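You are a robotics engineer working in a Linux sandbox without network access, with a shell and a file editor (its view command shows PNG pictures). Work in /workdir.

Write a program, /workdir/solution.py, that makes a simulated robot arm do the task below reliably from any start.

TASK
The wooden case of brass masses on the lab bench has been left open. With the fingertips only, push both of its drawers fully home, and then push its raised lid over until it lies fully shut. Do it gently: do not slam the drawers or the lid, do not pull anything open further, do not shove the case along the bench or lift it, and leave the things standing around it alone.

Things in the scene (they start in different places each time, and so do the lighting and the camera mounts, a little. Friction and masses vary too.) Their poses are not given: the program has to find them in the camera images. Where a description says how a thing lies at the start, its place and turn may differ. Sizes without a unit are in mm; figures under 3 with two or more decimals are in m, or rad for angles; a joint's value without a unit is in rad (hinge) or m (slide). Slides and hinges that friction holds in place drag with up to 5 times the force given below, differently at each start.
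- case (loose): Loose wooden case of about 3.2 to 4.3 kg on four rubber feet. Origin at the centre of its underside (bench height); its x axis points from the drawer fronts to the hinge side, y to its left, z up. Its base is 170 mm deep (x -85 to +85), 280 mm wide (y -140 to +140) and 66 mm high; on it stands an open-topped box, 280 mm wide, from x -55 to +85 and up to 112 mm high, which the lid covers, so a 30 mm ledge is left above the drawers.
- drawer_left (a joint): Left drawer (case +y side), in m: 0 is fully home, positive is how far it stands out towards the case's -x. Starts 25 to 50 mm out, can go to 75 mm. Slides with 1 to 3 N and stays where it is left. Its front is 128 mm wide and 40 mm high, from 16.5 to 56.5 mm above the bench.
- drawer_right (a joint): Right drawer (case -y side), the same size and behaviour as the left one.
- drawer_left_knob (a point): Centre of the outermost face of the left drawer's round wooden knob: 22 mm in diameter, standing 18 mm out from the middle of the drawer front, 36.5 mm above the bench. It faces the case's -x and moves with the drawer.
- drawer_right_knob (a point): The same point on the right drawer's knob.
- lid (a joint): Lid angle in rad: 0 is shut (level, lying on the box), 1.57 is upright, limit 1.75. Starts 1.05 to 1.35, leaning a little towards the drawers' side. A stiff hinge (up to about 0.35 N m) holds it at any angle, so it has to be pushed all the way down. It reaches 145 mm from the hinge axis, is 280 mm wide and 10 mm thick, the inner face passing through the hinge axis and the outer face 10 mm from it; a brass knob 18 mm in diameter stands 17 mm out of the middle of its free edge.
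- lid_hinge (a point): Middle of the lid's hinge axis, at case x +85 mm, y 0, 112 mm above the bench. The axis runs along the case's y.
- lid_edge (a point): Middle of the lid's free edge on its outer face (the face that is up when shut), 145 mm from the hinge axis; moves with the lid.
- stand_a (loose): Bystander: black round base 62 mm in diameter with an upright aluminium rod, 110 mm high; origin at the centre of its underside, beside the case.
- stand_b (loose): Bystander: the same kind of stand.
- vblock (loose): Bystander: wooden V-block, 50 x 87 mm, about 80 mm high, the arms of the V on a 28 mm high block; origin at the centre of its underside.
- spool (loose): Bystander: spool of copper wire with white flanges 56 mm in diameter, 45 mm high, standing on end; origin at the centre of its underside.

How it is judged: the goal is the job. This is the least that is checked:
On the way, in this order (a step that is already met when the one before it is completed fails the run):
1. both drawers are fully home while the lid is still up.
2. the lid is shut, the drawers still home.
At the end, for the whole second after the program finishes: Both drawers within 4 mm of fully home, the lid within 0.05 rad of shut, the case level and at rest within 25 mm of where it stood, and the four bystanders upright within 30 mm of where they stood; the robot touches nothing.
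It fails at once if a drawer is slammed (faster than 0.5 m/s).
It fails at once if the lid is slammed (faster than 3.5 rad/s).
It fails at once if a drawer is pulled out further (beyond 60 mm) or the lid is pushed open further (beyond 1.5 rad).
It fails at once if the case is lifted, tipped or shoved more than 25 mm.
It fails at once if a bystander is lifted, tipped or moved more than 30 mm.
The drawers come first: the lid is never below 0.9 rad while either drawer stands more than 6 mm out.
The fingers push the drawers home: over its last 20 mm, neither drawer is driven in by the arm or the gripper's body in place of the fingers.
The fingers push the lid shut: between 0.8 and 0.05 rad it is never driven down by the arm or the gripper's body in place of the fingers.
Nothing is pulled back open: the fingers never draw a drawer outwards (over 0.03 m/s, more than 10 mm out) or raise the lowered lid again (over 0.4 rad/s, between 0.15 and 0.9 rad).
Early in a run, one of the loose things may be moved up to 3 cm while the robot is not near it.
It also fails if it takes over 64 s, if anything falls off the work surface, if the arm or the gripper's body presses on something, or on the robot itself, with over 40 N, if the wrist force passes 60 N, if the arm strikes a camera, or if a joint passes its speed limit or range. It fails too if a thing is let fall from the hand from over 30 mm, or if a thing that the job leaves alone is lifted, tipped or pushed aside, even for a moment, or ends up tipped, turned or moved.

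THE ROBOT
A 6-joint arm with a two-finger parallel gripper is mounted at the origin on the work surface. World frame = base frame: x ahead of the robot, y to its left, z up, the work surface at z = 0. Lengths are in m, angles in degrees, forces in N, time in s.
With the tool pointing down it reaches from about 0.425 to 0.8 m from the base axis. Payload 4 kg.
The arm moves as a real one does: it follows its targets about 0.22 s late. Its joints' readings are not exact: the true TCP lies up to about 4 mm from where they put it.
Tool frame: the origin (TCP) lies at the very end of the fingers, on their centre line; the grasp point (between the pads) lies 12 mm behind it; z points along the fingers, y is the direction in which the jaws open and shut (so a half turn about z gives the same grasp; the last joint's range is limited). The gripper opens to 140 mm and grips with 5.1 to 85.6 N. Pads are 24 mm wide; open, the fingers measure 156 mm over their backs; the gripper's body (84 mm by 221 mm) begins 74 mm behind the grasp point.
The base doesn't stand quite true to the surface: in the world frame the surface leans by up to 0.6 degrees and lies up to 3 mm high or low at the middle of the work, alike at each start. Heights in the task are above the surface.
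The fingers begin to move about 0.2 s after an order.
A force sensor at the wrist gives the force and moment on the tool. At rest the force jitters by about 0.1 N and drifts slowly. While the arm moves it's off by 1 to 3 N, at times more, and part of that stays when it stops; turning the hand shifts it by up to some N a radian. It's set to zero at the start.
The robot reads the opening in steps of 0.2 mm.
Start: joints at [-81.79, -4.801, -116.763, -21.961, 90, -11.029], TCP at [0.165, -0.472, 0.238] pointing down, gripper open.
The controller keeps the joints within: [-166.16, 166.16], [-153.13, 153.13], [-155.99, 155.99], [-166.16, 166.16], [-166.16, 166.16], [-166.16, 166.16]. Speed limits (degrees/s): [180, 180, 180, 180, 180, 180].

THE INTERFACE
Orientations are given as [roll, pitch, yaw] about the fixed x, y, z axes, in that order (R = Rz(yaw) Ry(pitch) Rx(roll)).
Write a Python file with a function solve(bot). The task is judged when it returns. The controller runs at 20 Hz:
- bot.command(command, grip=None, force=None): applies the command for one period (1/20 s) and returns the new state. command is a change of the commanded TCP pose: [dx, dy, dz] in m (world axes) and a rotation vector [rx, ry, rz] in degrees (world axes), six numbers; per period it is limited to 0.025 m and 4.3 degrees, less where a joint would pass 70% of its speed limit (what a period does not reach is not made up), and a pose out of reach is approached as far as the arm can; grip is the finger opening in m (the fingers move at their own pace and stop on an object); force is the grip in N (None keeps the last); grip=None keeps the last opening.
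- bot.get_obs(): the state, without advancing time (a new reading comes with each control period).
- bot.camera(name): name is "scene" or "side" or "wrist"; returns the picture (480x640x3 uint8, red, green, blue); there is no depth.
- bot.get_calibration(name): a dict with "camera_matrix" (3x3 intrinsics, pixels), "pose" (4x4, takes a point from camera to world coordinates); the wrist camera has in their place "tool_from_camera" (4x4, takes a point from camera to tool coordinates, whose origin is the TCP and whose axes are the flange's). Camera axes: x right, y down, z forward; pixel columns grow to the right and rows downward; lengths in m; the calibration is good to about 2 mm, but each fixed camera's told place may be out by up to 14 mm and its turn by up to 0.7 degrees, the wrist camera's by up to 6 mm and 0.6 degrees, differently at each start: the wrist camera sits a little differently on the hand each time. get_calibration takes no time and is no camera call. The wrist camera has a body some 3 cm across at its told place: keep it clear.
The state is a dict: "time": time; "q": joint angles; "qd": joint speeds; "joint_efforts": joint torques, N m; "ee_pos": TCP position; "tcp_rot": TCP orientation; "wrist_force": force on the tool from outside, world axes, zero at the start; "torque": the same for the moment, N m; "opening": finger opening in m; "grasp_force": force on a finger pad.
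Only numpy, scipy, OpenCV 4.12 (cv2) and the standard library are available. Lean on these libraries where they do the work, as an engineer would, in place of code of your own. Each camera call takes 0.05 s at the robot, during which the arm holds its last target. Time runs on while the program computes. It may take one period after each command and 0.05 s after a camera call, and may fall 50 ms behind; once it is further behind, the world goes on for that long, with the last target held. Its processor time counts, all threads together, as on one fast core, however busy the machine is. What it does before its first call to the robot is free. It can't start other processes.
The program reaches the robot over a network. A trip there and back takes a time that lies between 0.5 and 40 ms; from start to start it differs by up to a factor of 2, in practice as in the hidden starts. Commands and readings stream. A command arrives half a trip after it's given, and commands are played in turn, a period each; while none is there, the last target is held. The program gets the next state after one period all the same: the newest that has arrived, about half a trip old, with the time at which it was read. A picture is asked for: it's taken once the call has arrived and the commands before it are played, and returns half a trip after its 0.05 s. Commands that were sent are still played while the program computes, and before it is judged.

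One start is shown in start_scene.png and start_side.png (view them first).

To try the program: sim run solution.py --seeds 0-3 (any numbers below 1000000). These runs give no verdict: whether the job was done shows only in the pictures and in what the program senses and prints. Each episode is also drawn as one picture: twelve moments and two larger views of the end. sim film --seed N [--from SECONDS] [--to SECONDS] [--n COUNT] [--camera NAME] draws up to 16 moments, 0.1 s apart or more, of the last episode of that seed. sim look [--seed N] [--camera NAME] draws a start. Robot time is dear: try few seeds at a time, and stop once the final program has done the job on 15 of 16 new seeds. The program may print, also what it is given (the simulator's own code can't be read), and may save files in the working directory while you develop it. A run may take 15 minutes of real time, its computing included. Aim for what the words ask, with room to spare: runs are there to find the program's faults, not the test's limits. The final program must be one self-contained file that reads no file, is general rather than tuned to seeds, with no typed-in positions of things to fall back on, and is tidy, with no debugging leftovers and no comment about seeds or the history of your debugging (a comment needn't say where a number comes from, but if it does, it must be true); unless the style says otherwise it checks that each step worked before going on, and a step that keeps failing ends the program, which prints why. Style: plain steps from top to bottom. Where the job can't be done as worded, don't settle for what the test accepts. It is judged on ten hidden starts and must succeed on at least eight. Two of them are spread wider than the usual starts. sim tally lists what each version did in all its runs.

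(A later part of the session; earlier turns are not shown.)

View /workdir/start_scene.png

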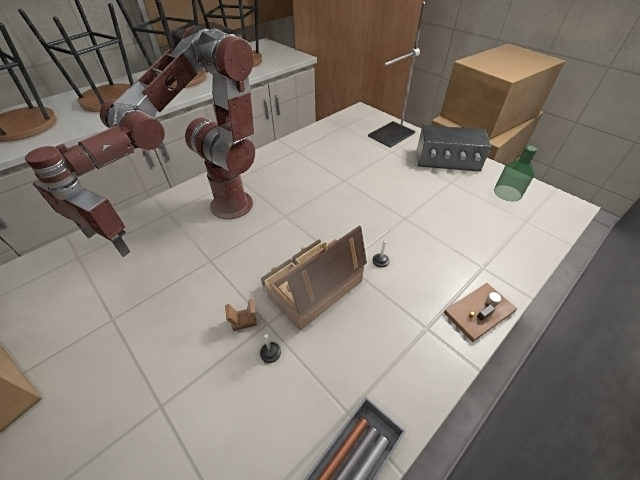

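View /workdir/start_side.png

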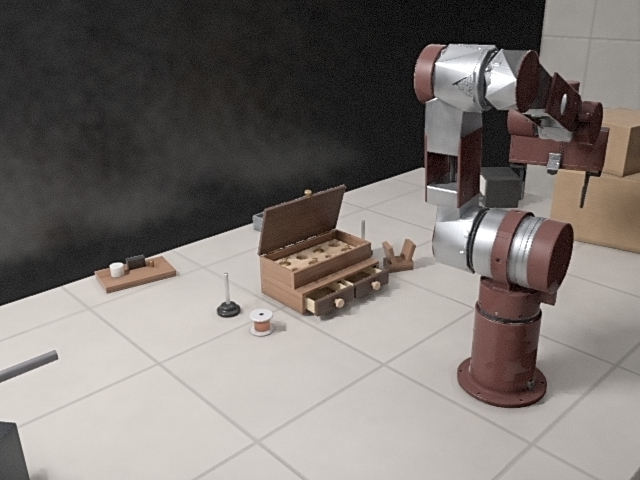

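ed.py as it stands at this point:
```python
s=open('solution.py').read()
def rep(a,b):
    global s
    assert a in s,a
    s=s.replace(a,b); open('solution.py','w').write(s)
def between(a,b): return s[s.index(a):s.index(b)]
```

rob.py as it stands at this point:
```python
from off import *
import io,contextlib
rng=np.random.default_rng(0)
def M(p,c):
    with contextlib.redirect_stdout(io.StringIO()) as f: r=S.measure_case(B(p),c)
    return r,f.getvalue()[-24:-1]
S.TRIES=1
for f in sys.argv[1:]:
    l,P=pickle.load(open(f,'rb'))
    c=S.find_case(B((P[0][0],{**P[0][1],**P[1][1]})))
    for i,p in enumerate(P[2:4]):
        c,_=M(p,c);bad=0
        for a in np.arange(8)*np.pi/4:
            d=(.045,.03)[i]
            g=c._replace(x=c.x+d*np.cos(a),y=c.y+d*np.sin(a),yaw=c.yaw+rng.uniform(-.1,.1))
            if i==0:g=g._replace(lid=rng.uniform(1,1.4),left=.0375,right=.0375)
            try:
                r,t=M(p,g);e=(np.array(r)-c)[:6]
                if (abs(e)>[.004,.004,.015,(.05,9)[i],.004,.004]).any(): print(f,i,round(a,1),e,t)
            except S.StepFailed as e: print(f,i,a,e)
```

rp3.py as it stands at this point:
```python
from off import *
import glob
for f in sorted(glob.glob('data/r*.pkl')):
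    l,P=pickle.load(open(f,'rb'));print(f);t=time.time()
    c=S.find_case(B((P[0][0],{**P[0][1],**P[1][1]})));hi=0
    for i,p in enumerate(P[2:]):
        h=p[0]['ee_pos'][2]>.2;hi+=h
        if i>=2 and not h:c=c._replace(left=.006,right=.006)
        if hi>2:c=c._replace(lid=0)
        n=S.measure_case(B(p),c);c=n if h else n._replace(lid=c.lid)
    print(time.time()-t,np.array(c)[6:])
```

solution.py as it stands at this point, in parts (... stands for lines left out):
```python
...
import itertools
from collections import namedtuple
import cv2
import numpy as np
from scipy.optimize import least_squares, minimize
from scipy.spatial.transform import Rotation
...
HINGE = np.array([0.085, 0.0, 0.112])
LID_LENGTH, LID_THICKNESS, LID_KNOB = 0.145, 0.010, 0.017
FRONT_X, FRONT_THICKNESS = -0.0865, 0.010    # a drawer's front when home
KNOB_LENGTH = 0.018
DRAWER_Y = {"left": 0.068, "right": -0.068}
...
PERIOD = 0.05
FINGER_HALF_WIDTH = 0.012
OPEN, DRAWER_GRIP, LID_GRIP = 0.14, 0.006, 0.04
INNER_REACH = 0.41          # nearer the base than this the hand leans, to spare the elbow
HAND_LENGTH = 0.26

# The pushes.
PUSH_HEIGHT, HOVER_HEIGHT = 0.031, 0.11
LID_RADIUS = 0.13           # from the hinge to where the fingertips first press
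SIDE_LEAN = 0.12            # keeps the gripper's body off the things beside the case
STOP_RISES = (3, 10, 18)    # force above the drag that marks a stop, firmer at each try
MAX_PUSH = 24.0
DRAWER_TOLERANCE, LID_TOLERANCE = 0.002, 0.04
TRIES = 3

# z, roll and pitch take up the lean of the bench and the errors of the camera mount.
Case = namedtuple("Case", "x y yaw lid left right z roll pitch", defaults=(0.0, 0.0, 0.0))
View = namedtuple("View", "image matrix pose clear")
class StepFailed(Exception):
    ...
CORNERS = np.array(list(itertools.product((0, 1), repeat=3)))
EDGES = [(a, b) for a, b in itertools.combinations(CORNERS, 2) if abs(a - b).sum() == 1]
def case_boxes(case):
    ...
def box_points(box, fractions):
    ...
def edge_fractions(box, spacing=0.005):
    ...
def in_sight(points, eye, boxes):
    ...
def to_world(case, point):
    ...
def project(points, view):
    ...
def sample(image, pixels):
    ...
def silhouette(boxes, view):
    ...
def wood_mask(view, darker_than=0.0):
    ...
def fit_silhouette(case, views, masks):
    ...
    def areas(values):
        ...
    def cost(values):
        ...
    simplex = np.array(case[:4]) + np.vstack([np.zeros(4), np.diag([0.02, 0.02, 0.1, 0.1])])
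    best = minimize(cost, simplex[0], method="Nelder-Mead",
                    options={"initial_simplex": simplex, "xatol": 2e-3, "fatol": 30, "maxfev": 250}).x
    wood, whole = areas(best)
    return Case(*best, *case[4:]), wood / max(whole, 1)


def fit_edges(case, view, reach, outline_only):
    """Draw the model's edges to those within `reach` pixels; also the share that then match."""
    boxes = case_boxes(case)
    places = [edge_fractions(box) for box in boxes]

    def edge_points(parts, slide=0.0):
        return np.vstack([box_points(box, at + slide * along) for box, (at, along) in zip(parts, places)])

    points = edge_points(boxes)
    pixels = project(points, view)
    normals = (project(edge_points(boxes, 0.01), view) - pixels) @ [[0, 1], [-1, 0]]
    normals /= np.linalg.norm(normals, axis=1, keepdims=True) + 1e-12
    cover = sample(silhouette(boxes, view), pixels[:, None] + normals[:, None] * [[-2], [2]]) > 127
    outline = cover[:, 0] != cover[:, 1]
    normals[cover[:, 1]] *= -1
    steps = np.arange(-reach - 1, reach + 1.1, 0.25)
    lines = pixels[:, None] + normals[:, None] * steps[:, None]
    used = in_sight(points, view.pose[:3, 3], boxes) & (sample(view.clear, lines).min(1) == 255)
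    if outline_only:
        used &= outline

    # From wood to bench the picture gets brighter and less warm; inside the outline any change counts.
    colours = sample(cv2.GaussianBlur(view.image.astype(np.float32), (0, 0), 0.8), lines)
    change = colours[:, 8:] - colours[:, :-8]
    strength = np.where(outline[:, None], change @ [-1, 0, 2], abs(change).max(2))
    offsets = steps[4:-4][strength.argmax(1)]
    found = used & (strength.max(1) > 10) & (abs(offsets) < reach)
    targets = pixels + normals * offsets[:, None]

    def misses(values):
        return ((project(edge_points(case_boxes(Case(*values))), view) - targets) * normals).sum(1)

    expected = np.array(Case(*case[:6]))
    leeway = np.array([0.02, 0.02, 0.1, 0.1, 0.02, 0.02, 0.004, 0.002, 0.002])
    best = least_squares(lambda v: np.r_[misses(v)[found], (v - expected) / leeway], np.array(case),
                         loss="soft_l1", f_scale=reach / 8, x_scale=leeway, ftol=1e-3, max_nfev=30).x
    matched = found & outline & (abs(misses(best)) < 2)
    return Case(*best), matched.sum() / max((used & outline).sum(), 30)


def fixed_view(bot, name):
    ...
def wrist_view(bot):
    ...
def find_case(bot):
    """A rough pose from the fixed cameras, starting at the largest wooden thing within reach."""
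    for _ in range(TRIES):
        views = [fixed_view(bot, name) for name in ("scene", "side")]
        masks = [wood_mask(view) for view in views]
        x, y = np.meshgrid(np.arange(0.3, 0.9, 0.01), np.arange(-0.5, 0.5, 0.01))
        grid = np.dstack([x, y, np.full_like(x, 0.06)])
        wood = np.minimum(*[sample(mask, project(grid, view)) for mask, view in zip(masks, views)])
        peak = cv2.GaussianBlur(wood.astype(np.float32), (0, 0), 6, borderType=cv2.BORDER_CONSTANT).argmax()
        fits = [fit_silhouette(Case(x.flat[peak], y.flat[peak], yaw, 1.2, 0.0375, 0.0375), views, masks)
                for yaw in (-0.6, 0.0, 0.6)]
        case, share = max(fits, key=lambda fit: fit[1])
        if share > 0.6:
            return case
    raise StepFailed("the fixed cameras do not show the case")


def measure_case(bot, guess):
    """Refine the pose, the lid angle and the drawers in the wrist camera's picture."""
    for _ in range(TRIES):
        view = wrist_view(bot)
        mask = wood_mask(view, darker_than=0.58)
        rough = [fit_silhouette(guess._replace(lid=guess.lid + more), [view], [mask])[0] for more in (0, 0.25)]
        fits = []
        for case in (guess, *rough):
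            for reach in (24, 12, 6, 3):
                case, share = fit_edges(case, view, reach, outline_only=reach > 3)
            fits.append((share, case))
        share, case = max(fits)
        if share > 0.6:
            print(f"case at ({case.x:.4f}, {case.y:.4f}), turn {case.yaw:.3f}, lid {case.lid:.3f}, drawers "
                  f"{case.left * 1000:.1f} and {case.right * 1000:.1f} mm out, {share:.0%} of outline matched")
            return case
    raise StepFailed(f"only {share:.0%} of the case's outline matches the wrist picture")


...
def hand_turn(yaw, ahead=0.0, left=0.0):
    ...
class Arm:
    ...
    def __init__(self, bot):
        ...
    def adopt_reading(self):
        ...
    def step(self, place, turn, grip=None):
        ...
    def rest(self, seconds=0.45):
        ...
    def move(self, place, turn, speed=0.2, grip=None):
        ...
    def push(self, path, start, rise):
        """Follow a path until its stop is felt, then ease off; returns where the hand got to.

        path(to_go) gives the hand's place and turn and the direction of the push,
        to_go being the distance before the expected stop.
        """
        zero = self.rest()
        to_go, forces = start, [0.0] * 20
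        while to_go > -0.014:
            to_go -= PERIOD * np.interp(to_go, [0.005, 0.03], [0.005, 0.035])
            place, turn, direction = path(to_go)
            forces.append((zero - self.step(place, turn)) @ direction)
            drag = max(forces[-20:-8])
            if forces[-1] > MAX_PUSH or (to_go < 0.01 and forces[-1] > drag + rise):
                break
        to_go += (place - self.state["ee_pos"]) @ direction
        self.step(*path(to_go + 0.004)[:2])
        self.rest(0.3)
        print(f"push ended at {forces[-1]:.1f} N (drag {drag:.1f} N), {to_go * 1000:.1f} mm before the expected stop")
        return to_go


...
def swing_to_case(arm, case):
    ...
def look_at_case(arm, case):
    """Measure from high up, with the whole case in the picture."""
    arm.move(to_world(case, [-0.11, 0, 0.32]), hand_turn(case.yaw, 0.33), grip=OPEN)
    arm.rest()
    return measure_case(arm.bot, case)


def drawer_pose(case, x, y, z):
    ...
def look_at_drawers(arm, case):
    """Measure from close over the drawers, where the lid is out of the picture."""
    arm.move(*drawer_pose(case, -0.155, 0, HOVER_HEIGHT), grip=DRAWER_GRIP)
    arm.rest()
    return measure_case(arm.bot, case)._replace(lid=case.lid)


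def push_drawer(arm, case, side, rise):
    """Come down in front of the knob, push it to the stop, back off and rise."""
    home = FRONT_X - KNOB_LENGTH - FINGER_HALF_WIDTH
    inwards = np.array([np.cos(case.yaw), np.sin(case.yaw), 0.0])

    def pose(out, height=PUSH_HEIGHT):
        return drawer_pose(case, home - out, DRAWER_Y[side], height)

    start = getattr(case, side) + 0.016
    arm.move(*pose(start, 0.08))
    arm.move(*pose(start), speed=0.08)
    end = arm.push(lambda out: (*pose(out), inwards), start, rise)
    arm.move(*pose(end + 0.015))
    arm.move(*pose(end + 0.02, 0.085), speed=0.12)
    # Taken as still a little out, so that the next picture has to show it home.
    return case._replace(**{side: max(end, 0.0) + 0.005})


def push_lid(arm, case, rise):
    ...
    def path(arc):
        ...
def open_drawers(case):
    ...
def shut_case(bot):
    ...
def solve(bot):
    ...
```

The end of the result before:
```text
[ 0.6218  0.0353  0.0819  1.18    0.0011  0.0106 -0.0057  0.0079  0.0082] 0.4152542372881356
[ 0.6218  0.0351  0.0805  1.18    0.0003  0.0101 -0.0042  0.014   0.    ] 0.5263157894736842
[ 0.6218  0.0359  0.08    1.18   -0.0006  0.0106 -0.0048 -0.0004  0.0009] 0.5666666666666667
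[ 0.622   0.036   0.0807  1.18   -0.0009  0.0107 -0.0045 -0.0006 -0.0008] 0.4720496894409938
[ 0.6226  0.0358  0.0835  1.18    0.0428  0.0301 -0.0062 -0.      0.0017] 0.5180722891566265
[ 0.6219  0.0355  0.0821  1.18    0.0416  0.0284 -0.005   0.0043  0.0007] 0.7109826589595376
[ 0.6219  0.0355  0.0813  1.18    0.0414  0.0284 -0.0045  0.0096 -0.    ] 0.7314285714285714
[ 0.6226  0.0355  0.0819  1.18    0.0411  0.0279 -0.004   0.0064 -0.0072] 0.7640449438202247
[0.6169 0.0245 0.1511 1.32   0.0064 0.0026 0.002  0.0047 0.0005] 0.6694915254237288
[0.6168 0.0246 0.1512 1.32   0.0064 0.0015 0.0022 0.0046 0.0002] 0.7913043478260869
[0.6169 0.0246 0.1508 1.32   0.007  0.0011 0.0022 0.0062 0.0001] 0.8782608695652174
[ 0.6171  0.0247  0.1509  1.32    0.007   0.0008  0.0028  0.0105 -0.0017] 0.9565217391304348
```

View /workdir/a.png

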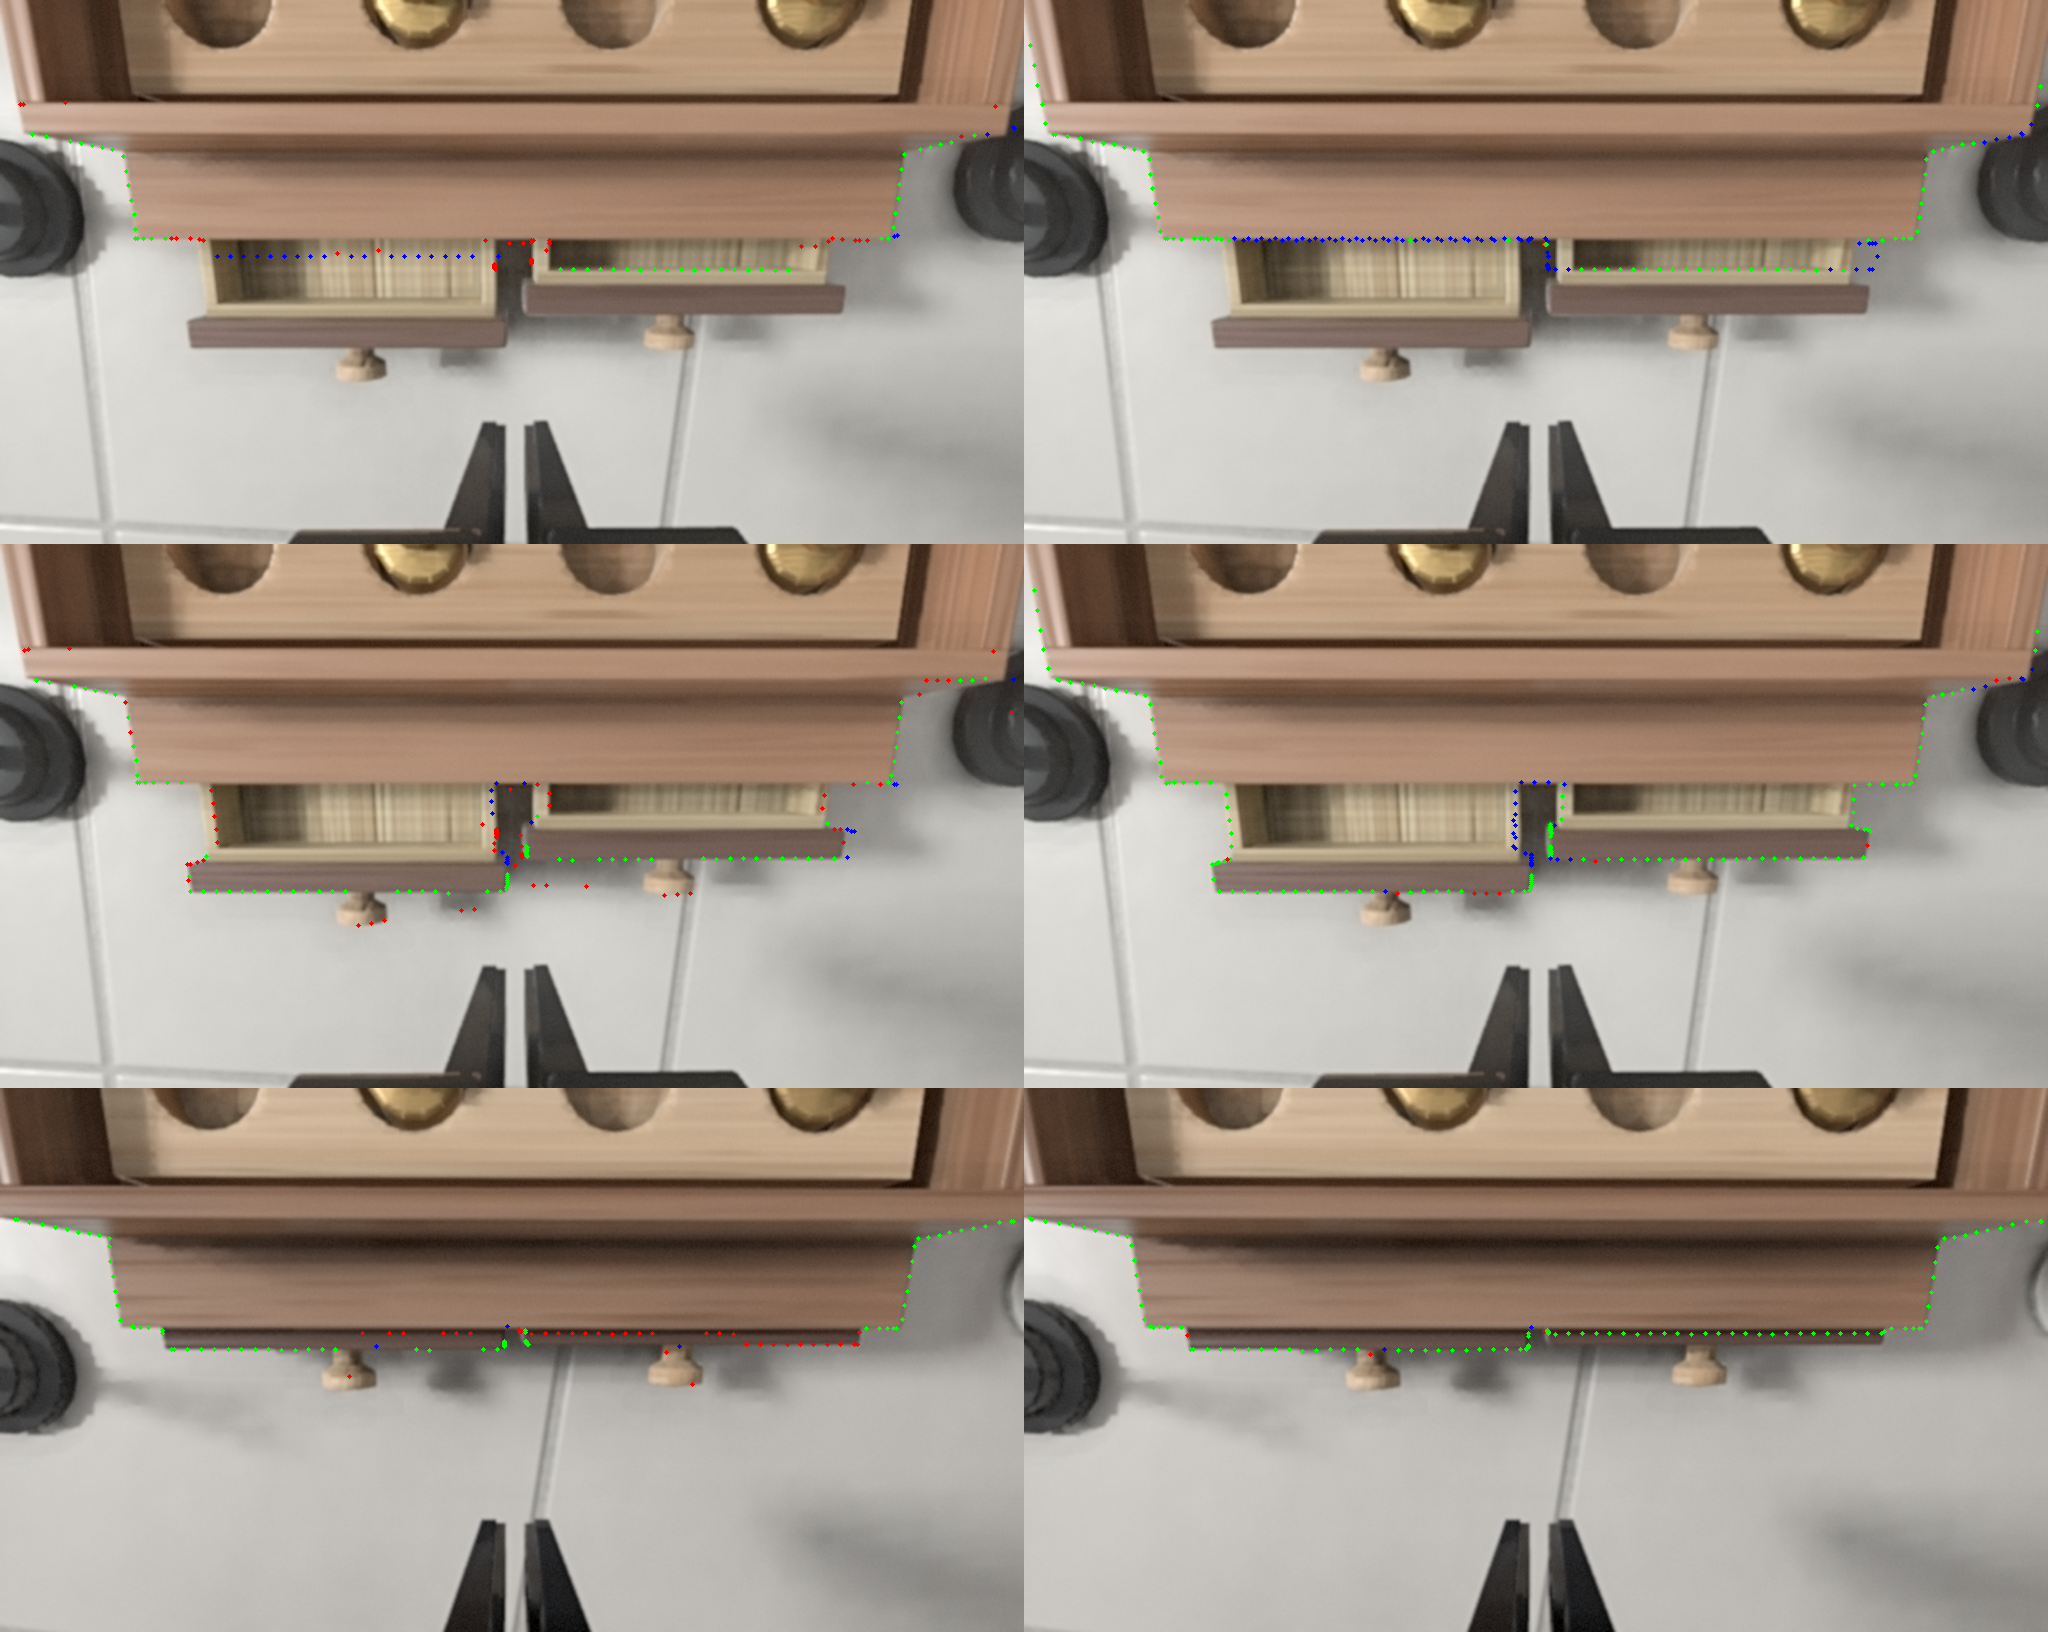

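```bash
cd /workdir; python3 - <<'E'
from ed import *
rep("def fit_edges(case, view, reach,","def fit_edges(case, view, wood, reach,")
rep("fit_edges(case, view, reach, outline_only=","fit_edges(case, view, wood, reach, outline_only=")
rep("        mask = wood_mask(view, darker_than=0.58)","        wood, mask = wood_mask(view), wood_mask(view, darker_than=0.58)")
rep("    if outline_only:\n","    # The middle is left out: it holds the lid's knob and the dark gap between the drawers.\n    used &= abs((points - boxes[0][1]) @ boxes[0][0][:, 1]) > 0.015\n    if outline_only:\n")
rep("    offsets = steps[4:-4][strength.argmax(1)]","    wood_beyond = outline[:, None] & (sample(wood, lines[:, 4:-4] + 3 * normals[:, None]) > 127)\n    offsets = steps[4:-4][np.where(wood_beyond, 0.3 * strength, strength).argmax(1)]")
rep("getattr(case, side) + 0.016","getattr(case, side) + 0.022")
rep("(3, 10, 18) ","(3, 9, 16)  ")
E
sed -i 's/if i>=2 and not h/if p[0]["time"]>12 and not h/' rp3.py; python3 rp3.py; python3 rob.py data/r*.pkl
```

```text
data/r29184.pkl
case at (0.6163, 0.0239), turn 0.153, lid 1.314, drawers 31.2 and 31.7 mm out, 93% of outline matched
case at (0.6173, 0.0246), turn 0.151, lid 1.614, drawers 32.9 and 32.9 mm out, 95% of outline matched
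case at (0.6170, 0.0251), turn 0.150, lid 1.566, drawers 7.1 and 4.9 mm out, 91% of outline matched
case at (0.6173, 0.0244), turn 0.150, lid 1.314, drawers 0.8 and 5.0 mm out, 93% of outline matched
case at (0.6172, 0.0251), turn 0.150, lid 1.543, drawers 0.5 and 0.4 mm out, 99% of outline matched
case at (0.6164, 0.0241), turn 0.151, lid 1.319, drawers 0.6 and 0.1 mm out, 100% of outline matched
case at (0.6163, 0.0239), turn 0.152, lid 0.087, drawers 0.8 and 0.7 mm out, 99% of outline matched
case at (0.6164, 0.0238), turn 0.152, lid -0.018, drawers 1.1 and 0.8 mm out, 100% of outline matched
3.110867738723755 [ 0.0016  0.0006 -0.0053]
data/r29722.pkl
case at (0.5960, 0.0122), turn 0.198, lid 1.333, drawers 36.9 and 48.9 mm out, 98% of outline matched
case at (0.5957, 0.0133), turn 0.198, lid 1.612, drawers 37.1 and 49.3 mm out, 97% of outline matched
case at (0.5955, 0.0135), turn 0.196, lid 1.550, drawers 0.4 and 0.0 mm out, 100% of outline matched
case at (0.5967, 0.0122), turn 0.198, lid 1.331, drawers 0.8 and 0.6 mm out, 99% of outline matched
case at (0.5957, 0.0119), turn 0.199, lid 0.015, drawers 0.1 and 0.1 mm out, 100% of outline matched
2.093270778656006 [-0.0029  0.0004  0.0055]
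data/r42595.pkl
case at (0.5835, -0.0213), turn 0.016, lid 1.142, drawers 45.4 and 43.1 mm out, 94% of outline matched
case at (0.5827, -0.0197), turn 0.017, lid 1.422, drawers 47.4 and 44.2 mm out, 97% of outline matched
case at (0.5825, -0.0194), turn 0.017, lid 1.339, drawers 0.4 and -0.0 mm out, 98% of outline matched
case at (0.5848, -0.0212), turn 0.017, lid 1.148, drawers 1.1 and 1.4 mm out, 98% of outline matched
case at (0.5834, -0.0211), turn 0.017, lid -0.004, drawers 0.3 and 0.3 mm out, 100% of outline matched
2.0353221893310547 [-0.0039 -0.0001  0.0011]
data/r44380.pkl
case at (0.5947, -0.0083), turn -0.348, lid 1.253, drawers 45.8 and 25.0 mm out, 88% of outline matched
case at (0.5945, -0.0080), turn -0.349, lid 1.548, drawers 47.3 and 26.9 mm out, 88% of outline matched
case at (0.5947, -0.0077), turn -0.349, lid 1.518, drawers 0.7 and 0.3 mm out, 100% of outline matched
case at (0.5954, -0.0090), turn -0.348, lid 1.259, drawers 1.1 and 1.3 mm out, 96% of outline matched
case at (0.5946, -0.0087), turn -0.348, lid 0.004, drawers 1.1 and 0.8 mm out, 97% of outline matched
2.1256184577941895 [-0.0032  0.0005  0.0035]
data/r48142.pkl
case at (0.6137, -0.0783), turn -0.182, lid 1.260, drawers 28.4 and 37.3 mm out, 92% of outline matched
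case at (0.6164, -0.0776), turn -0.182, lid 1.260, drawers 29.3 and 37.5 mm out, 96% of outline matched
case at (0.6167, -0.0771), turn -0.183, lid 1.544, drawers 0.6 and 0.2 mm out, 99% of outline matched
case at (0.6152, -0.0786), turn -0.182, lid 1.275, drawers 0.2 and 0.2 mm out, 94% of outline matched
case at (0.6143, -0.0783), turn -0.181, lid 0.007, drawers 0.3 and -0.1 mm out, 95% of outline matched
2.088618755340576 [0.0014 0.0013 0.0121]
data/r53539.pkl
case at (0.6234, 0.0346), turn 0.081, lid 1.196, drawers 40.4 and 27.8 mm out, 91% of outline matched
case at (0.6222, 0.0357), turn 0.081, lid 1.492, drawers 41.0 and 27.1 mm out, 81% of outline matched
case at (0.6221, 0.0359), turn 0.081, lid 1.489, drawers 41.4 and 27.6 mm out, 92% of outline matched
case at (0.6219, 0.0362), turn 0.081, lid 1.196, drawers 0.3 and 0.4 mm out, 95% of outline matched
case at (0.6237, 0.0343), turn 0.079, lid 1.196, drawers 0.8 and 0.5 mm out, 98% of outline matched
case at (0.6229, 0.0342), turn 0.081, lid 0.000, drawers 0.9 and 0.1 mm out, 98% of outline matched
2.39119553565979 [-0.0058 -0.      0.0045]
data/r55759.pkl
case at (0.5957, 0.0351), turn -0.540, lid 1.059, drawers 38.8 and 26.4 mm out, 90% of outline matched
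case at (0.5977, 0.0366), turn -0.542, lid 1.306, drawers 40.2 and 25.5 mm out, 95% of outline matched
case at (0.5984, 0.0367), turn -0.541, lid 1.059, drawers 0.5 and 0.3 mm out, 96% of outline matched
case at (0.5958, 0.0351), turn -0.540, lid 1.061, drawers 0.4 and 0.1 mm out, 92% of outline matched
case at (0.5968, 0.0345), turn -0.541, lid 0.009, drawers 1.8 and 1.7 mm out, 100% of outline matched
2.0143630504608154 [-0.0024  0.0001  0.0007]
```

```bash
cd /workdir; python3 - <<'E'
from ed import *
rep(between('            print(f"case at','            return case\n    raise StepFailed(f"only'),'')
rep('''    return measure_case(arm.bot, case)

''','''    case = measure_case(arm.bot, case)
    print(f"case at ({case.x:.3f}, {case.y:.3f}), turned {case.yaw:.3f}, lid at {case.lid:.3f}")
    return case

''')
rep('''    return measure_case(arm.bot, case)._replace(lid=case.lid)
''','''    case = measure_case(arm.bot, case)._replace(lid=case.lid)
    print(f"drawers {case.left * 1000:.1f} and {case.right * 1000:.1f} mm out")
    return case
''')
rep("[0.005, 0.03], [0.005, 0.035]","[0.006, 0.03], [0.005, 0.035]")
rep("TRIES = 3","\n# The pictures.\nMIN_MATCH = 0.6             # share of the model that has to agree with a picture\nTRIES = 3")
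rep("share > 0.6","share > MIN_MATCH")
E
cat solution.py; sim run solution.py --seeds 100-107
```

```text
"""Push both drawers of the case home, then push its lid shut, with the fingertips.

The case is found by fitting a model made of boxes to the pictures. Each push ends
on the rise in force at the stop and is then checked with the wrist camera.
Lengths are in m, angles in rad, forces in N.
"""
import itertools
from collections import namedtuple

import cv2
import numpy as np
from scipy.optimize import least_squares, minimize
from scipy.spatial.transform import Rotation

cv2.setNumThreads(1)

# The case, in its own frame.
HINGE = np.array([0.085, 0.0, 0.112])
LID_LENGTH, LID_THICKNESS, LID_KNOB = 0.145, 0.010, 0.017
FRONT_X, FRONT_THICKNESS = -0.0865, 0.010    # a drawer's front when home
KNOB_LENGTH = 0.018
DRAWER_Y = {"left": 0.068, "right": -0.068}

# The robot.
PERIOD = 0.05
FINGER_HALF_WIDTH = 0.012
OPEN, DRAWER_GRIP, LID_GRIP = 0.14, 0.006, 0.04
INNER_REACH = 0.41          # nearer the base than this the hand leans, to spare the elbow
HAND_LENGTH = 0.26

# The pushes.
PUSH_HEIGHT, HOVER_HEIGHT = 0.031, 0.11
LID_RADIUS = 0.13           # from the hinge to where the fingertips first press
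SIDE_LEAN = 0.12            # keeps the gripper's body off the things beside the case
STOP_RISES = (3, 9, 16)     # force above the drag that marks a stop, firmer at each try
MAX_PUSH = 24.0
DRAWER_TOLERANCE, LID_TOLERANCE = 0.002, 0.04

# The pictures.
MIN_MATCH = 0.6             # share of the model that has to agree with a picture
TRIES = 3

# z, roll and pitch take up the lean of the bench and the errors of the camera mount.
Case = namedtuple("Case", "x y yaw lid left right z roll pitch", defaults=(0.0, 0.0, 0.0))
View = namedtuple("View", "image matrix pose clear")


class StepFailed(Exception):
    """A step did not work and the program has to end."""


# ---------------------------------------------------------------- the model

CORNERS = np.array(list(itertools.product((0, 1), repeat=3)))
EDGES = [(a, b) for a, b in itertools.combinations(CORNERS, 2) if abs(a - b).sum() == 1]


def case_boxes(case):
    """The case's parts, each as (rotation, origin, low corner, high corner)."""
    turn = Rotation.from_euler("xyz", [case.roll, case.pitch, case.yaw]).as_matrix()
    origin = np.array([case.x, case.y, case.z])
    lid_turn = turn @ Rotation.from_euler("y", case.lid).as_matrix()
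    boxes = [(turn, origin, (-0.085, -0.14, 0.004), (0.085, 0.14, 0.066)),
             (turn, origin, (-0.055, -0.14, 0.066), (0.085, 0.14, 0.112)),
             (lid_turn, origin + turn @ HINGE, (-LID_LENGTH, -0.14, 0), (0, 0.14, LID_THICKNESS))]
    for side, y in DRAWER_Y.items():
        face = FRONT_X - getattr(case, side)
        back = face + FRONT_THICKNESS
        boxes.append((turn, origin, (face, y - 0.064, 0.0165), (back, y + 0.064, 0.0565)))
        boxes.append((turn, origin, (back, y - 0.057, 0.018), (0.0, y + 0.057, 0.052)))
    return [(r, o, np.array(low), np.array(high)) for r, o, low, high in boxes]


def box_points(box, fractions):
    turn, origin, low, high = box
    return (low + fractions * (high - low)) @ turn.T + origin


def edge_fractions(box, spacing=0.005):
    """Evenly spaced places along a box's edges, as fractions of its size."""
    size = box[3] - box[2]
    rows = []
    for a, b in EDGES:
        count = max(int((b - a) @ size / spacing), 1)
        rows.append(a + np.outer((np.arange(count) + 0.5) / count, b - a))
    return np.vstack(rows), np.vstack([np.tile(b - a, (len(r), 1)) for r, (a, b) in zip(rows, EDGES)])


def in_sight(points, eye, boxes):
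    """Which points no box hides from the eye."""
    seen = np.ones(len(points), bool)
    for turn, origin, low, high in boxes:
        start, ray = (eye - origin) @ turn, (points - eye) @ turn + 1e-12
        cuts = np.stack([low + 2e-4 - start, high - 2e-4 - start])[:, None] / ray
        enter, leave = cuts.min(0).max(1), cuts.max(0).min(1)
        seen &= (enter > leave) | (enter > 1)
    return seen


def to_world(case, point):
    return Rotation.from_euler("z", case.yaw).apply(point) + [case.x, case.y, 0.0]


# ---------------------------------------------------------------- vision

def project(points, view):
    local = (points - view.pose[:3, 3]) @ view.pose[:3, :3]
    return (local @ view.matrix.T)[..., :2] / np.maximum(local[..., 2:], 0.01)


def sample(image, pixels):
    return cv2.remap(image, pixels.astype(np.float32), None, cv2.INTER_LINEAR)


def silhouette(boxes, view):
    mask = np.zeros(view.image.shape[:2], np.uint8)
    for box in boxes:
        pixels = np.round(project(box_points(box, CORNERS), view) * 16).astype(np.int32)
        cv2.fillConvexPoly(mask, cv2.convexHull(pixels), 255, shift=4)
    return mask


def wood_mask(view, darker_than=0.0):
    """Pixels clearly warmer in colour than the pale bench, or below that share of its brightness."""
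    smooth = cv2.GaussianBlur(view.image, (5, 5), 0).astype(np.float32) + 10
    warmth = np.log(smooth[..., 0] / smooth[..., 2])
    blue = smooth[..., 2] * (view.clear > 0)
    bench = np.percentile(blue, 80)
    wood = (warmth > np.median(warmth[blue >= bench]) + 0.14) | (blue < darker_than * bench)
    return np.uint8(255) * wood & view.clear


def fit_silhouette(case, views, masks):
    """Place, turn and lid angle that cover the most wood; also the share covered that is wood."""
    def areas(values):
        boxes = case_boxes(Case(*values, *case[4:]))
        drawn = [silhouette(boxes, view) & view.clear for view in views]
        return (sum(cv2.countNonZero(d & m) for d, m in zip(drawn, masks)),
                sum(cv2.countNonZero(d) for d in drawn))

    def cost(values):
        wood, whole = areas(values)
        return whole - 2 * wood + 2000 * (values[3] - case.lid) ** 2

    simplex = np.array(case[:4]) + np.vstack([np.zeros(4), np.diag([0.02, 0.02, 0.1, 0.1])])
    best = minimize(cost, simplex[0], method="Nelder-Mead",
                    options={"initial_simplex": simplex, "xatol": 2e-3, "fatol": 30, "maxfev": 250}).x
    wood, whole = areas(best)
    return Case(*best, *case[4:]), wood / max(whole, 1)


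def fit_edges(case, view, wood, reach, outline_only):
    """Draw the model's edges to those within `reach` pixels; also the share that then match."""
    boxes = case_boxes(case)
    places = [edge_fractions(box) for box in boxes]

    def edge_points(parts, slide=0.0):
        return np.vstack([box_points(box, at + slide * along) for box, (at, along) in zip(parts, places)])

    points = edge_points(boxes)
    pixels = project(points, view)
    normals = (project(edge_points(boxes, 0.01), view) - pixels) @ [[0, 1], [-1, 0]]
    normals /= np.linalg.norm(normals, axis=1, keepdims=True) + 1e-12
    cover = sample(silhouette(boxes, view), pixels[:, None] + normals[:, None] * [[-2], [2]]) > 127
    outline = cover[:, 0] != cover[:, 1]
    normals[cover[:, 1]] *= -1
    steps = np.arange(-reach - 1, reach + 1.1, 0.25)
    lines = pixels[:, None] + normals[:, None] * steps[:, None]
    used = in_sight(points, view.pose[:3, 3], boxes) & (sample(view.clear, lines).min(1) == 255)
    # The middle is left out: it holds the lid's knob and the dark gap between the drawers.
    used &= abs((points - boxes[0][1]) @ boxes[0][0][:, 1]) > 0.015
    if outline_only:
        used &= outline

    # From wood to bench the picture gets brighter and less warm; inside the outline any change counts.
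    colours = sample(cv2.GaussianBlur(view.image.astype(np.float32), (0, 0), 0.8), lines)
    change = colours[:, 8:] - colours[:, :-8]
    strength = np.where(outline[:, None], change @ [-1, 0, 2], abs(change).max(2))
    wood_beyond = outline[:, None] & (sample(wood, lines[:, 4:-4] + 3 * normals[:, None]) > 127)
    offsets = steps[4:-4][np.where(wood_beyond, 0.3 * strength, strength).argmax(1)]
    found = used & (strength.max(1) > 10) & (abs(offsets) < reach)
    targets = pixels + normals * offsets[:, None]

    def misses(values):
        return ((project(edge_points(case_boxes(Case(*values))), view) - targets) * normals).sum(1)

    expected = np.array(Case(*case[:6]))
    leeway = np.array([0.02, 0.02, 0.1, 0.1, 0.02, 0.02, 0.004, 0.002, 0.002])
    best = least_squares(lambda v: np.r_[misses(v)[found], (v - expected) / leeway], np.array(case),
                         loss="soft_l1", f_scale=reach / 8, x_scale=leeway, ftol=1e-3, max_nfev=30).x
    matched = found & outline & (abs(misses(best)) < 2)
    return Case(*best), matched.sum() / max((used & outline).sum(), 30)


def fixed_view(bot, name):
    image, calibration = bot.camera(name), bot.get_calibration(name)
    return View(image, np.array(calibration["camera_matrix"]), np.array(calibration["pose"]),
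                np.full(image.shape[:2], 255, np.uint8))


def wrist_view(bot):
    """The wrist camera's picture, with the gripper marked as not clear."""
    image, calibration, state = bot.camera("wrist"), bot.get_calibration("wrist"), bot.get_obs()
    tool = np.eye(4)
    tool[:3, :3] = Rotation.from_euler("xyz", state["tcp_rot"], degrees=True).as_matrix()
    tool[:3, 3] = state["ee_pos"]
    view = View(image, np.array(calibration["camera_matrix"]), tool @ calibration["tool_from_camera"], None)
    parts = [((-0.06, -0.13, -0.1), (0.016, 0.13, -0.08))]
    for y in (-state["opening"] / 2 - 0.005, state["opening"] / 2 + 0.005):
        parts.append(((-0.019, y - 0.012, -0.08), (0.019, y + 0.012, 0.003)))
    boxes = [(tool[:3, :3], tool[:3, 3], np.array(low), np.array(high)) for low, high in parts]
    return view._replace(clear=~silhouette(boxes, view))


def find_case(bot):
    """A rough pose from the fixed cameras, starting at the largest wooden thing within reach."""
    for _ in range(TRIES):
        views = [fixed_view(bot, name) for name in ("scene", "side")]
        masks = [wood_mask(view) for view in views]
        x, y = np.meshgrid(np.arange(0.3, 0.9, 0.01), np.arange(-0.5, 0.5, 0.01))
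        grid = np.dstack([x, y, np.full_like(x, 0.06)])
        wood = np.minimum(*[sample(mask, project(grid, view)) for mask, view in zip(masks, views)])
        peak = cv2.GaussianBlur(wood.astype(np.float32), (0, 0), 6, borderType=cv2.BORDER_CONSTANT).argmax()
        fits = [fit_silhouette(Case(x.flat[peak], y.flat[peak], yaw, 1.2, 0.0375, 0.0375), views, masks)
                for yaw in (-0.6, 0.0, 0.6)]
        case, share = max(fits, key=lambda fit: fit[1])
        if share > MIN_MATCH:
            return case
    raise StepFailed("the fixed cameras do not show the case")


def measure_case(bot, guess):
    """Refine the pose, the lid angle and the drawers in the wrist camera's picture."""
    for _ in range(TRIES):
        view = wrist_view(bot)
        wood, mask = wood_mask(view), wood_mask(view, darker_than=0.58)
        rough = [fit_silhouette(guess._replace(lid=guess.lid + more), [view], [mask])[0] for more in (0, 0.25)]
        fits = []
        for case in (guess, *rough):
            for reach in (24, 12, 6, 3):
                case, share = fit_edges(case, view, wood, reach, outline_only=reach > 3)
            fits.append((share, case))
        share, case = max(fits)
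        if share > MIN_MATCH:
            return case
    raise StepFailed(f"only {share:.0%} of the case's outline matches the wrist picture")


# ---------------------------------------------------------------- motion

def hand_turn(yaw, ahead=0.0, left=0.0):
    """Fingers down and camera towards `yaw`, the fingers then pointed a little ahead and left."""
    return Rotation.from_euler("xyz", [np.pi + left, -ahead, yaw])


class Arm:
    """Keeps the commanded pose and moves it."""

    def __init__(self, bot):
        self.bot = bot
        self.state = bot.get_obs()
        self.adopt_reading()

    def adopt_reading(self):
        """Take the pose read at rest as the commanded one."""
        self.place = np.array(self.state["ee_pos"])
        self.turn = Rotation.from_euler("xyz", self.state["tcp_rot"], degrees=True)

    def step(self, place, turn, grip=None):
        change = np.r_[place - self.place, (turn * self.turn.inv()).as_rotvec(degrees=True)]
        self.state = self.bot.command(change, grip=grip)
        self.place, self.turn = place, turn
        return np.array(self.state["wrist_force"])

    def rest(self, seconds=0.45):
        """Hold still; returns the force at the end."""
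        return np.mean([self.step(self.place, self.turn) for _ in range(round(seconds / PERIOD))][-3:], axis=0)

    def move(self, place, turn, speed=0.2, grip=None):
        """A smooth straight move through free space, given up if the hand meets something."""
        start, start_turn = self.place, self.turn
        shift, swing = place - start, (turn * start_turn.inv()).as_rotvec()
        seconds = max(np.linalg.norm(shift) / speed, np.linalg.norm(swing) / 0.7, 0.4)
        limit = np.linalg.norm(self.state["wrist_force"]) + 10.0
        shares = (1 - np.cos(np.linspace(0, np.pi, round(seconds / PERIOD) + 1)[1:])) / 2
        poses = [(start + share * shift, Rotation.from_rotvec(share * swing) * start_turn) for share in shares]
        for done, pose in enumerate(poses):
            if np.linalg.norm(self.step(*pose, grip)) > limit:
                for earlier in poses[done::-1][:10]:
                    self.step(*earlier)
                raise StepFailed(f"the hand met something on its way to {np.round(place, 3)}")

    def push(self, path, start, rise):
        """Follow a path until its stop is felt, then ease off; returns where the hand got to.

        path(to_go) gives the hand's place and turn and the direction of the push,
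        to_go being the distance before the expected stop.
        """
        zero = self.rest()
        to_go, forces = start, [0.0] * 20
        while to_go > -0.014:
            to_go -= PERIOD * np.interp(to_go, [0.006, 0.03], [0.005, 0.035])
            place, turn, direction = path(to_go)
            forces.append((zero - self.step(place, turn)) @ direction)
            drag = max(forces[-20:-8])
            if forces[-1] > MAX_PUSH or (to_go < 0.01 and forces[-1] > drag + rise):
                break
        to_go += (place - self.state["ee_pos"]) @ direction
        self.step(*path(to_go + 0.004)[:2])
        self.rest(0.3)
        print(f"push ended at {forces[-1]:.1f} N (drag {drag:.1f} N), {to_go * 1000:.1f} mm before the expected stop")
        return to_go


# ---------------------------------------------------------------- the steps

def swing_to_case(arm, case):
    """Rise and swing round the base, halfway to the case."""
    bearing = (np.arctan2(arm.place[1], arm.place[0]) + np.arctan2(case.y, case.x)) / 2
    radius = np.hypot(*arm.place[:2])
    arm.move(np.array([radius * np.cos(bearing), radius * np.sin(bearing), 0.32]), hand_turn(bearing), 0.25)
    arm.rest()
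    arm.adopt_reading()


def look_at_case(arm, case):
    """Measure from high up, with the whole case in the picture."""
    arm.move(to_world(case, [-0.11, 0, 0.32]), hand_turn(case.yaw, 0.33), grip=OPEN)
    arm.rest()
    case = measure_case(arm.bot, case)
    print(f"case at ({case.x:.3f}, {case.y:.3f}), turned {case.yaw:.3f}, lid at {case.lid:.3f}")
    return case


def drawer_pose(case, x, y, z):
    """The hand's pose with the fingertips at a point in front of the case."""
    left = SIDE_LEAN * np.sign(y)
    wrist = to_world(case, [x, y - left * HAND_LENGTH, z])
    ahead = min(np.hypot(*wrist[:2]) - INNER_REACH, 0.0) / HAND_LENGTH
    return to_world(case, [x, y, z]), hand_turn(case.yaw, ahead, left)


def look_at_drawers(arm, case):
    """Measure from close over the drawers, where the lid is out of the picture."""
    arm.move(*drawer_pose(case, -0.155, 0, HOVER_HEIGHT), grip=DRAWER_GRIP)
    arm.rest()
    case = measure_case(arm.bot, case)._replace(lid=case.lid)
    print(f"drawers {case.left * 1000:.1f} and {case.right * 1000:.1f} mm out")
    return case


def push_drawer(arm, case, side, rise):
    """Come down in front of the knob, push it to the stop, back off and rise."""
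    home = FRONT_X - KNOB_LENGTH - FINGER_HALF_WIDTH
    inwards = np.array([np.cos(case.yaw), np.sin(case.yaw), 0.0])

    def pose(out, height=PUSH_HEIGHT):
        return drawer_pose(case, home - out, DRAWER_Y[side], height)

    start = getattr(case, side) + 0.022
    arm.move(*pose(start, 0.08))
    arm.move(*pose(start), speed=0.08)
    end = arm.push(lambda out: (*pose(out), inwards), start, rise)
    arm.move(*pose(end + 0.015))
    arm.move(*pose(end + 0.02, 0.085), speed=0.12)
    # Taken as still a little out, so that the next picture has to show it home.
    return case._replace(**{side: max(end, 0.0) + 0.005})


def push_lid(arm, case, rise):
    """Pass over the lid, come down behind it, press it round its hinge to the stop, and rise."""
    turn = hand_turn(case.yaw)

    def path(arc):
        # The fingertips creep towards the hinge, so that their friction holds the case down.
        creep = np.interp(case.lid * LID_RADIUS - arc, [-0.005, 0.02, 0.18], [0, 0.007, 0.021])
        swing = Rotation.from_euler("y", arc / LID_RADIUS)
        touch = HINGE + swing.apply([creep - LID_RADIUS, 0, LID_THICKNESS])
        direction = (Rotation.from_euler("z", case.yaw) * swing).apply([0, 0, -1])
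        return to_world(case, touch + [FINGER_HALF_WIDTH, 0, 0]), turn, direction

    start = case.lid * LID_RADIUS + 0.018
    behind = path(start)[0]
    arm.move(np.r_[behind[:2], HINGE[2] + LID_LENGTH + LID_KNOB + 0.03], turn, grip=LID_GRIP)
    arm.move(behind, turn, speed=0.08)
    end = arm.push(path, start, rise)
    arm.move(arm.place + [0, 0, 0.05], turn, speed=0.1)
    return case._replace(lid=max(end, 0.0) / LID_RADIUS)


def open_drawers(case):
    return [side for side in DRAWER_Y if getattr(case, side) > DRAWER_TOLERANCE]


def shut_case(bot):
    arm = Arm(bot)

    # 1. Find the case, then measure it from above and from close by.
    case = find_case(bot)
    swing_to_case(arm, case)
    case = look_at_case(arm, case)
    case = look_at_drawers(arm, case)

    # 2. Push the drawers home and see that they are.
    for rise in STOP_RISES:
        for side in open_drawers(case):
            case = push_drawer(arm, case, side, rise)
        case = look_at_drawers(arm, case)
        if not open_drawers(case):
            break
    else:
        raise StepFailed(f"drawer not home: {', '.join(open_drawers(case))}")

    # 3. Push the lid shut and see that it is.
    case = look_at_case(arm, case)
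    for rise in STOP_RISES:
        case = look_at_case(arm, push_lid(arm, case, rise))
        if case.lid < LID_TOLERANCE:
            break
    else:
        raise StepFailed(f"the lid stays {case.lid:.2f} rad open")
    if max(case.left, case.right) > 2 * DRAWER_TOLERANCE:
        raise StepFailed("a drawer has come out again")


def solve(bot):
    try:
        shut_case(bot)
        print("done: both drawers are home and the lid is shut")
    except StepFailed as reason:
        print(f"stopped: {reason}")
seed 100: ran (38.75 s, 2.27 s of it while the program computed)
  peaks (forces smoothed over 0.04 s; joint_speed as a share of its limit): {'wrist_N': 17.52, 'joint_speed': 0.45}
  printed:
    case at (0.586, 0.000), turned -0.534, lid at 1.302
    drawers 34.6 and 32.2 mm out
    push ended at 7.9 N (drag 3.8 N), -5.1 mm before the expected stop
    push ended at 10.3 N (drag 5.2 N), -4.8 mm before the expected stop
    drawers 0.3 and 0.2 mm out
    case at (0.587, -0.000), turned -0.535, lid at 1.307
    push ended at 9.1 N (drag 4.9 N), -0.2 mm before the expected stop
    case at (0.586, 0.000), turned -0.536, lid at 0.005
    done: both drawers are home and the lid is shut
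seed 101: ran (38.25 s, 2.28 s of it while the program computed)
  peaks (forces smoothed over 0.04 s; joint_speed as a share of its limit): {'wrist_N': 20.75, 'joint_speed': 0.51}
  printed:
    case at (0.602, 0.085), turned 0.460, lid at 1.300
    drawers 26.2 and 30.7 mm out
    push ended at 8.3 N (drag 3.5 N), -4.4 mm before the expected stop
    push ended at 9.5 N (drag 5.7 N), -2.4 mm before the expected stop
    drawers 0.2 and 0.3 mm out
    case at (0.603, 0.086), turned 0.463, lid at 1.309
    push ended at 12.3 N (drag 9.0 N), -0.5 mm before the expected stop
    case at (0.602, 0.086), turned 0.462, lid at -0.011
    done: both drawers are home and the lid is shut
seed 102: ran (36.54 s, 2.44 s of it while the program computed)
  peaks (forces smoothed over 0.04 s; joint_speed as a share of its limit): {'wrist_N': 20.46, 'joint_speed': 0.52}
  printed:
    case at (0.590, 0.134), turned 0.368, lid at 1.268
    drawers 39.8 and 25.5 mm out
    push ended at 8.4 N (drag 3.2 N), 1.4 mm before the expected stop
    push ended at 9.6 N (drag 5.7 N), 2.8 mm before the expected stop
    drawers 0.2 and 0.4 mm out
    case at (0.591, 0.134), turned 0.370, lid at 1.270
    push ended at 12.7 N (drag 9.1 N), -0.4 mm before the expected stop
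    case at (0.590, 0.134), turned 0.367, lid at -0.011
    done: both drawers are home and the lid is shut
seed 103: ran (37.02 s, 2.36 s of it while the program computed)
  peaks (forces smoothed over 0.04 s; joint_speed as a share of its limit): {'wrist_N': 15.09, 'joint_speed': 0.53}
  printed:
    case at (0.609, -0.105), turned 0.021, lid at 1.118
    drawers 46.2 and 34.0 mm out
    push ended at 6.5 N (drag 2.1 N), -3.8 mm before the expected stop
    push ended at 7.0 N (drag 2.5 N), -3.0 mm before the expected stop
    drawers 0.1 and 0.2 mm out
    case at (0.610, -0.105), turned 0.016, lid at 1.130
    push ended at 8.7 N (drag 4.1 N), -0.9 mm before the expected stop
    case at (0.611, -0.105), turned 0.021, lid at -0.018
    done: both drawers are home and the lid is shut
seed 104: ran (39.08 s, 2.27 s of it while the program computed)
  peaks (forces smoothed over 0.04 s; joint_speed as a share of its limit): {'wrist_N': 21.49, 'joint_speed': 0.53}
  printed:
    case at (0.604, 0.098), turned 0.068, lid at 1.331
    drawers 42.0 and 26.0 mm out
    push ended at 6.7 N (drag 2.4 N), -4.0 mm before the expected stop
    push ended at 10.3 N (drag 6.4 N), -3.0 mm before the expected stop
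    drawers -0.1 and -0.6 mm out
    case at (0.604, 0.098), turned 0.066, lid at 1.332
    push ended at 13.1 N (drag 8.7 N), -0.6 mm before the expected stop
    case at (0.603, 0.098), turned 0.066, lid at -0.017
    done: both drawers are home and the lid is shut
seed 105: ran (36.41 s, 2.27 s of it while the program computed)
  peaks (forces smoothed over 0.04 s; joint_speed as a share of its limit): {'wrist_N': 23.27, 'joint_speed': 0.51}
  printed:
    case at (0.572, 0.077), turned 0.064, lid at 1.151
    drawers 44.9 and 33.5 mm out
    push ended at 11.0 N (drag 5.9 N), -0.2 mm before the expected stop
    push ended at 9.9 N (drag 4.8 N), 2.1 mm before the expected stop
    drawers 0.1 and -0.0 mm out
    case at (0.573, 0.077), turned 0.064, lid at 1.146
    push ended at 14.4 N (drag 9.2 N), -0.5 mm before the expected stop
    case at (0.572, 0.077), turned 0.061, lid at -0.005
    done: both drawers are home and the lid is shut
seed 106: ran (36.42 s, 2.6 s of it while the program computed)
  peaks (forces smoothed over 0.04 s; joint_speed as a share of its limit): {'wrist_N': 21.67, 'joint_speed': 0.53}
  printed:
    case at (0.601, -0.005), turned -0.078, lid at 1.072
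    drawers 36.0 and 27.1 mm out
    push ended at 7.3 N (drag 3.2 N), -0.4 mm before the expected stop
    push ended at 8.2 N (drag 3.4 N), 0.2 mm before the expected stop
    drawers 0.5 and 0.4 mm out
    case at (0.600, -0.013), turned -0.075, lid at 1.158
    push ended at 12.1 N (drag 9.0 N), -0.8 mm before the expected stop
    case at (0.600, -0.005), turned -0.077, lid at -0.010
    done: both drawers are home and the lid is shut
seed 107: ran (36.67 s, 2.33 s of it while the program computed)
  peaks (forces smoothed over 0.04 s; joint_speed as a share of its limit): {'wrist_N': 22.13, 'joint_speed': 0.52}
  printed:
    case at (0.604, -0.066), turned 0.036, lid at 1.248
    drawers 37.8 and 30.4 mm out
    push ended at 12.3 N (drag 6.8 N), -1.0 mm before the expected stop
    push ended at 10.2 N (drag 5.7 N), 0.9 mm before the expected stop
    drawers 0.1 and -0.3 mm out
    case at (0.605, -0.066), turned 0.039, lid at 1.256
    push ended at 12.5 N (drag 6.8 N), -0.9 mm before the expected stop
    case at (0.605, -0.066), turned 0.038, lid at -0.013
    done: both drawers are home and the lid is shut
seed 100 drawn, picture: /workdir/pics/film_18_100.png
seed 101 drawn, picture: /workdir/pics/film_18_101.png
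seed 102 drawn, picture: /workdir/pics/film_18_102.png
seed 103 drawn, picture: /workdir/pics/film_18_103.png
seed 104 drawn, picture: /workdir/pics/film_18_104.png
seed 105 drawn, picture: /workdir/pics/film_18_105.png
seed 106 drawn, picture: /workdir/pics/film_18_106.png
seed 107 drawn, picture: /workdir/pics/film_18_107.png
8 run
```

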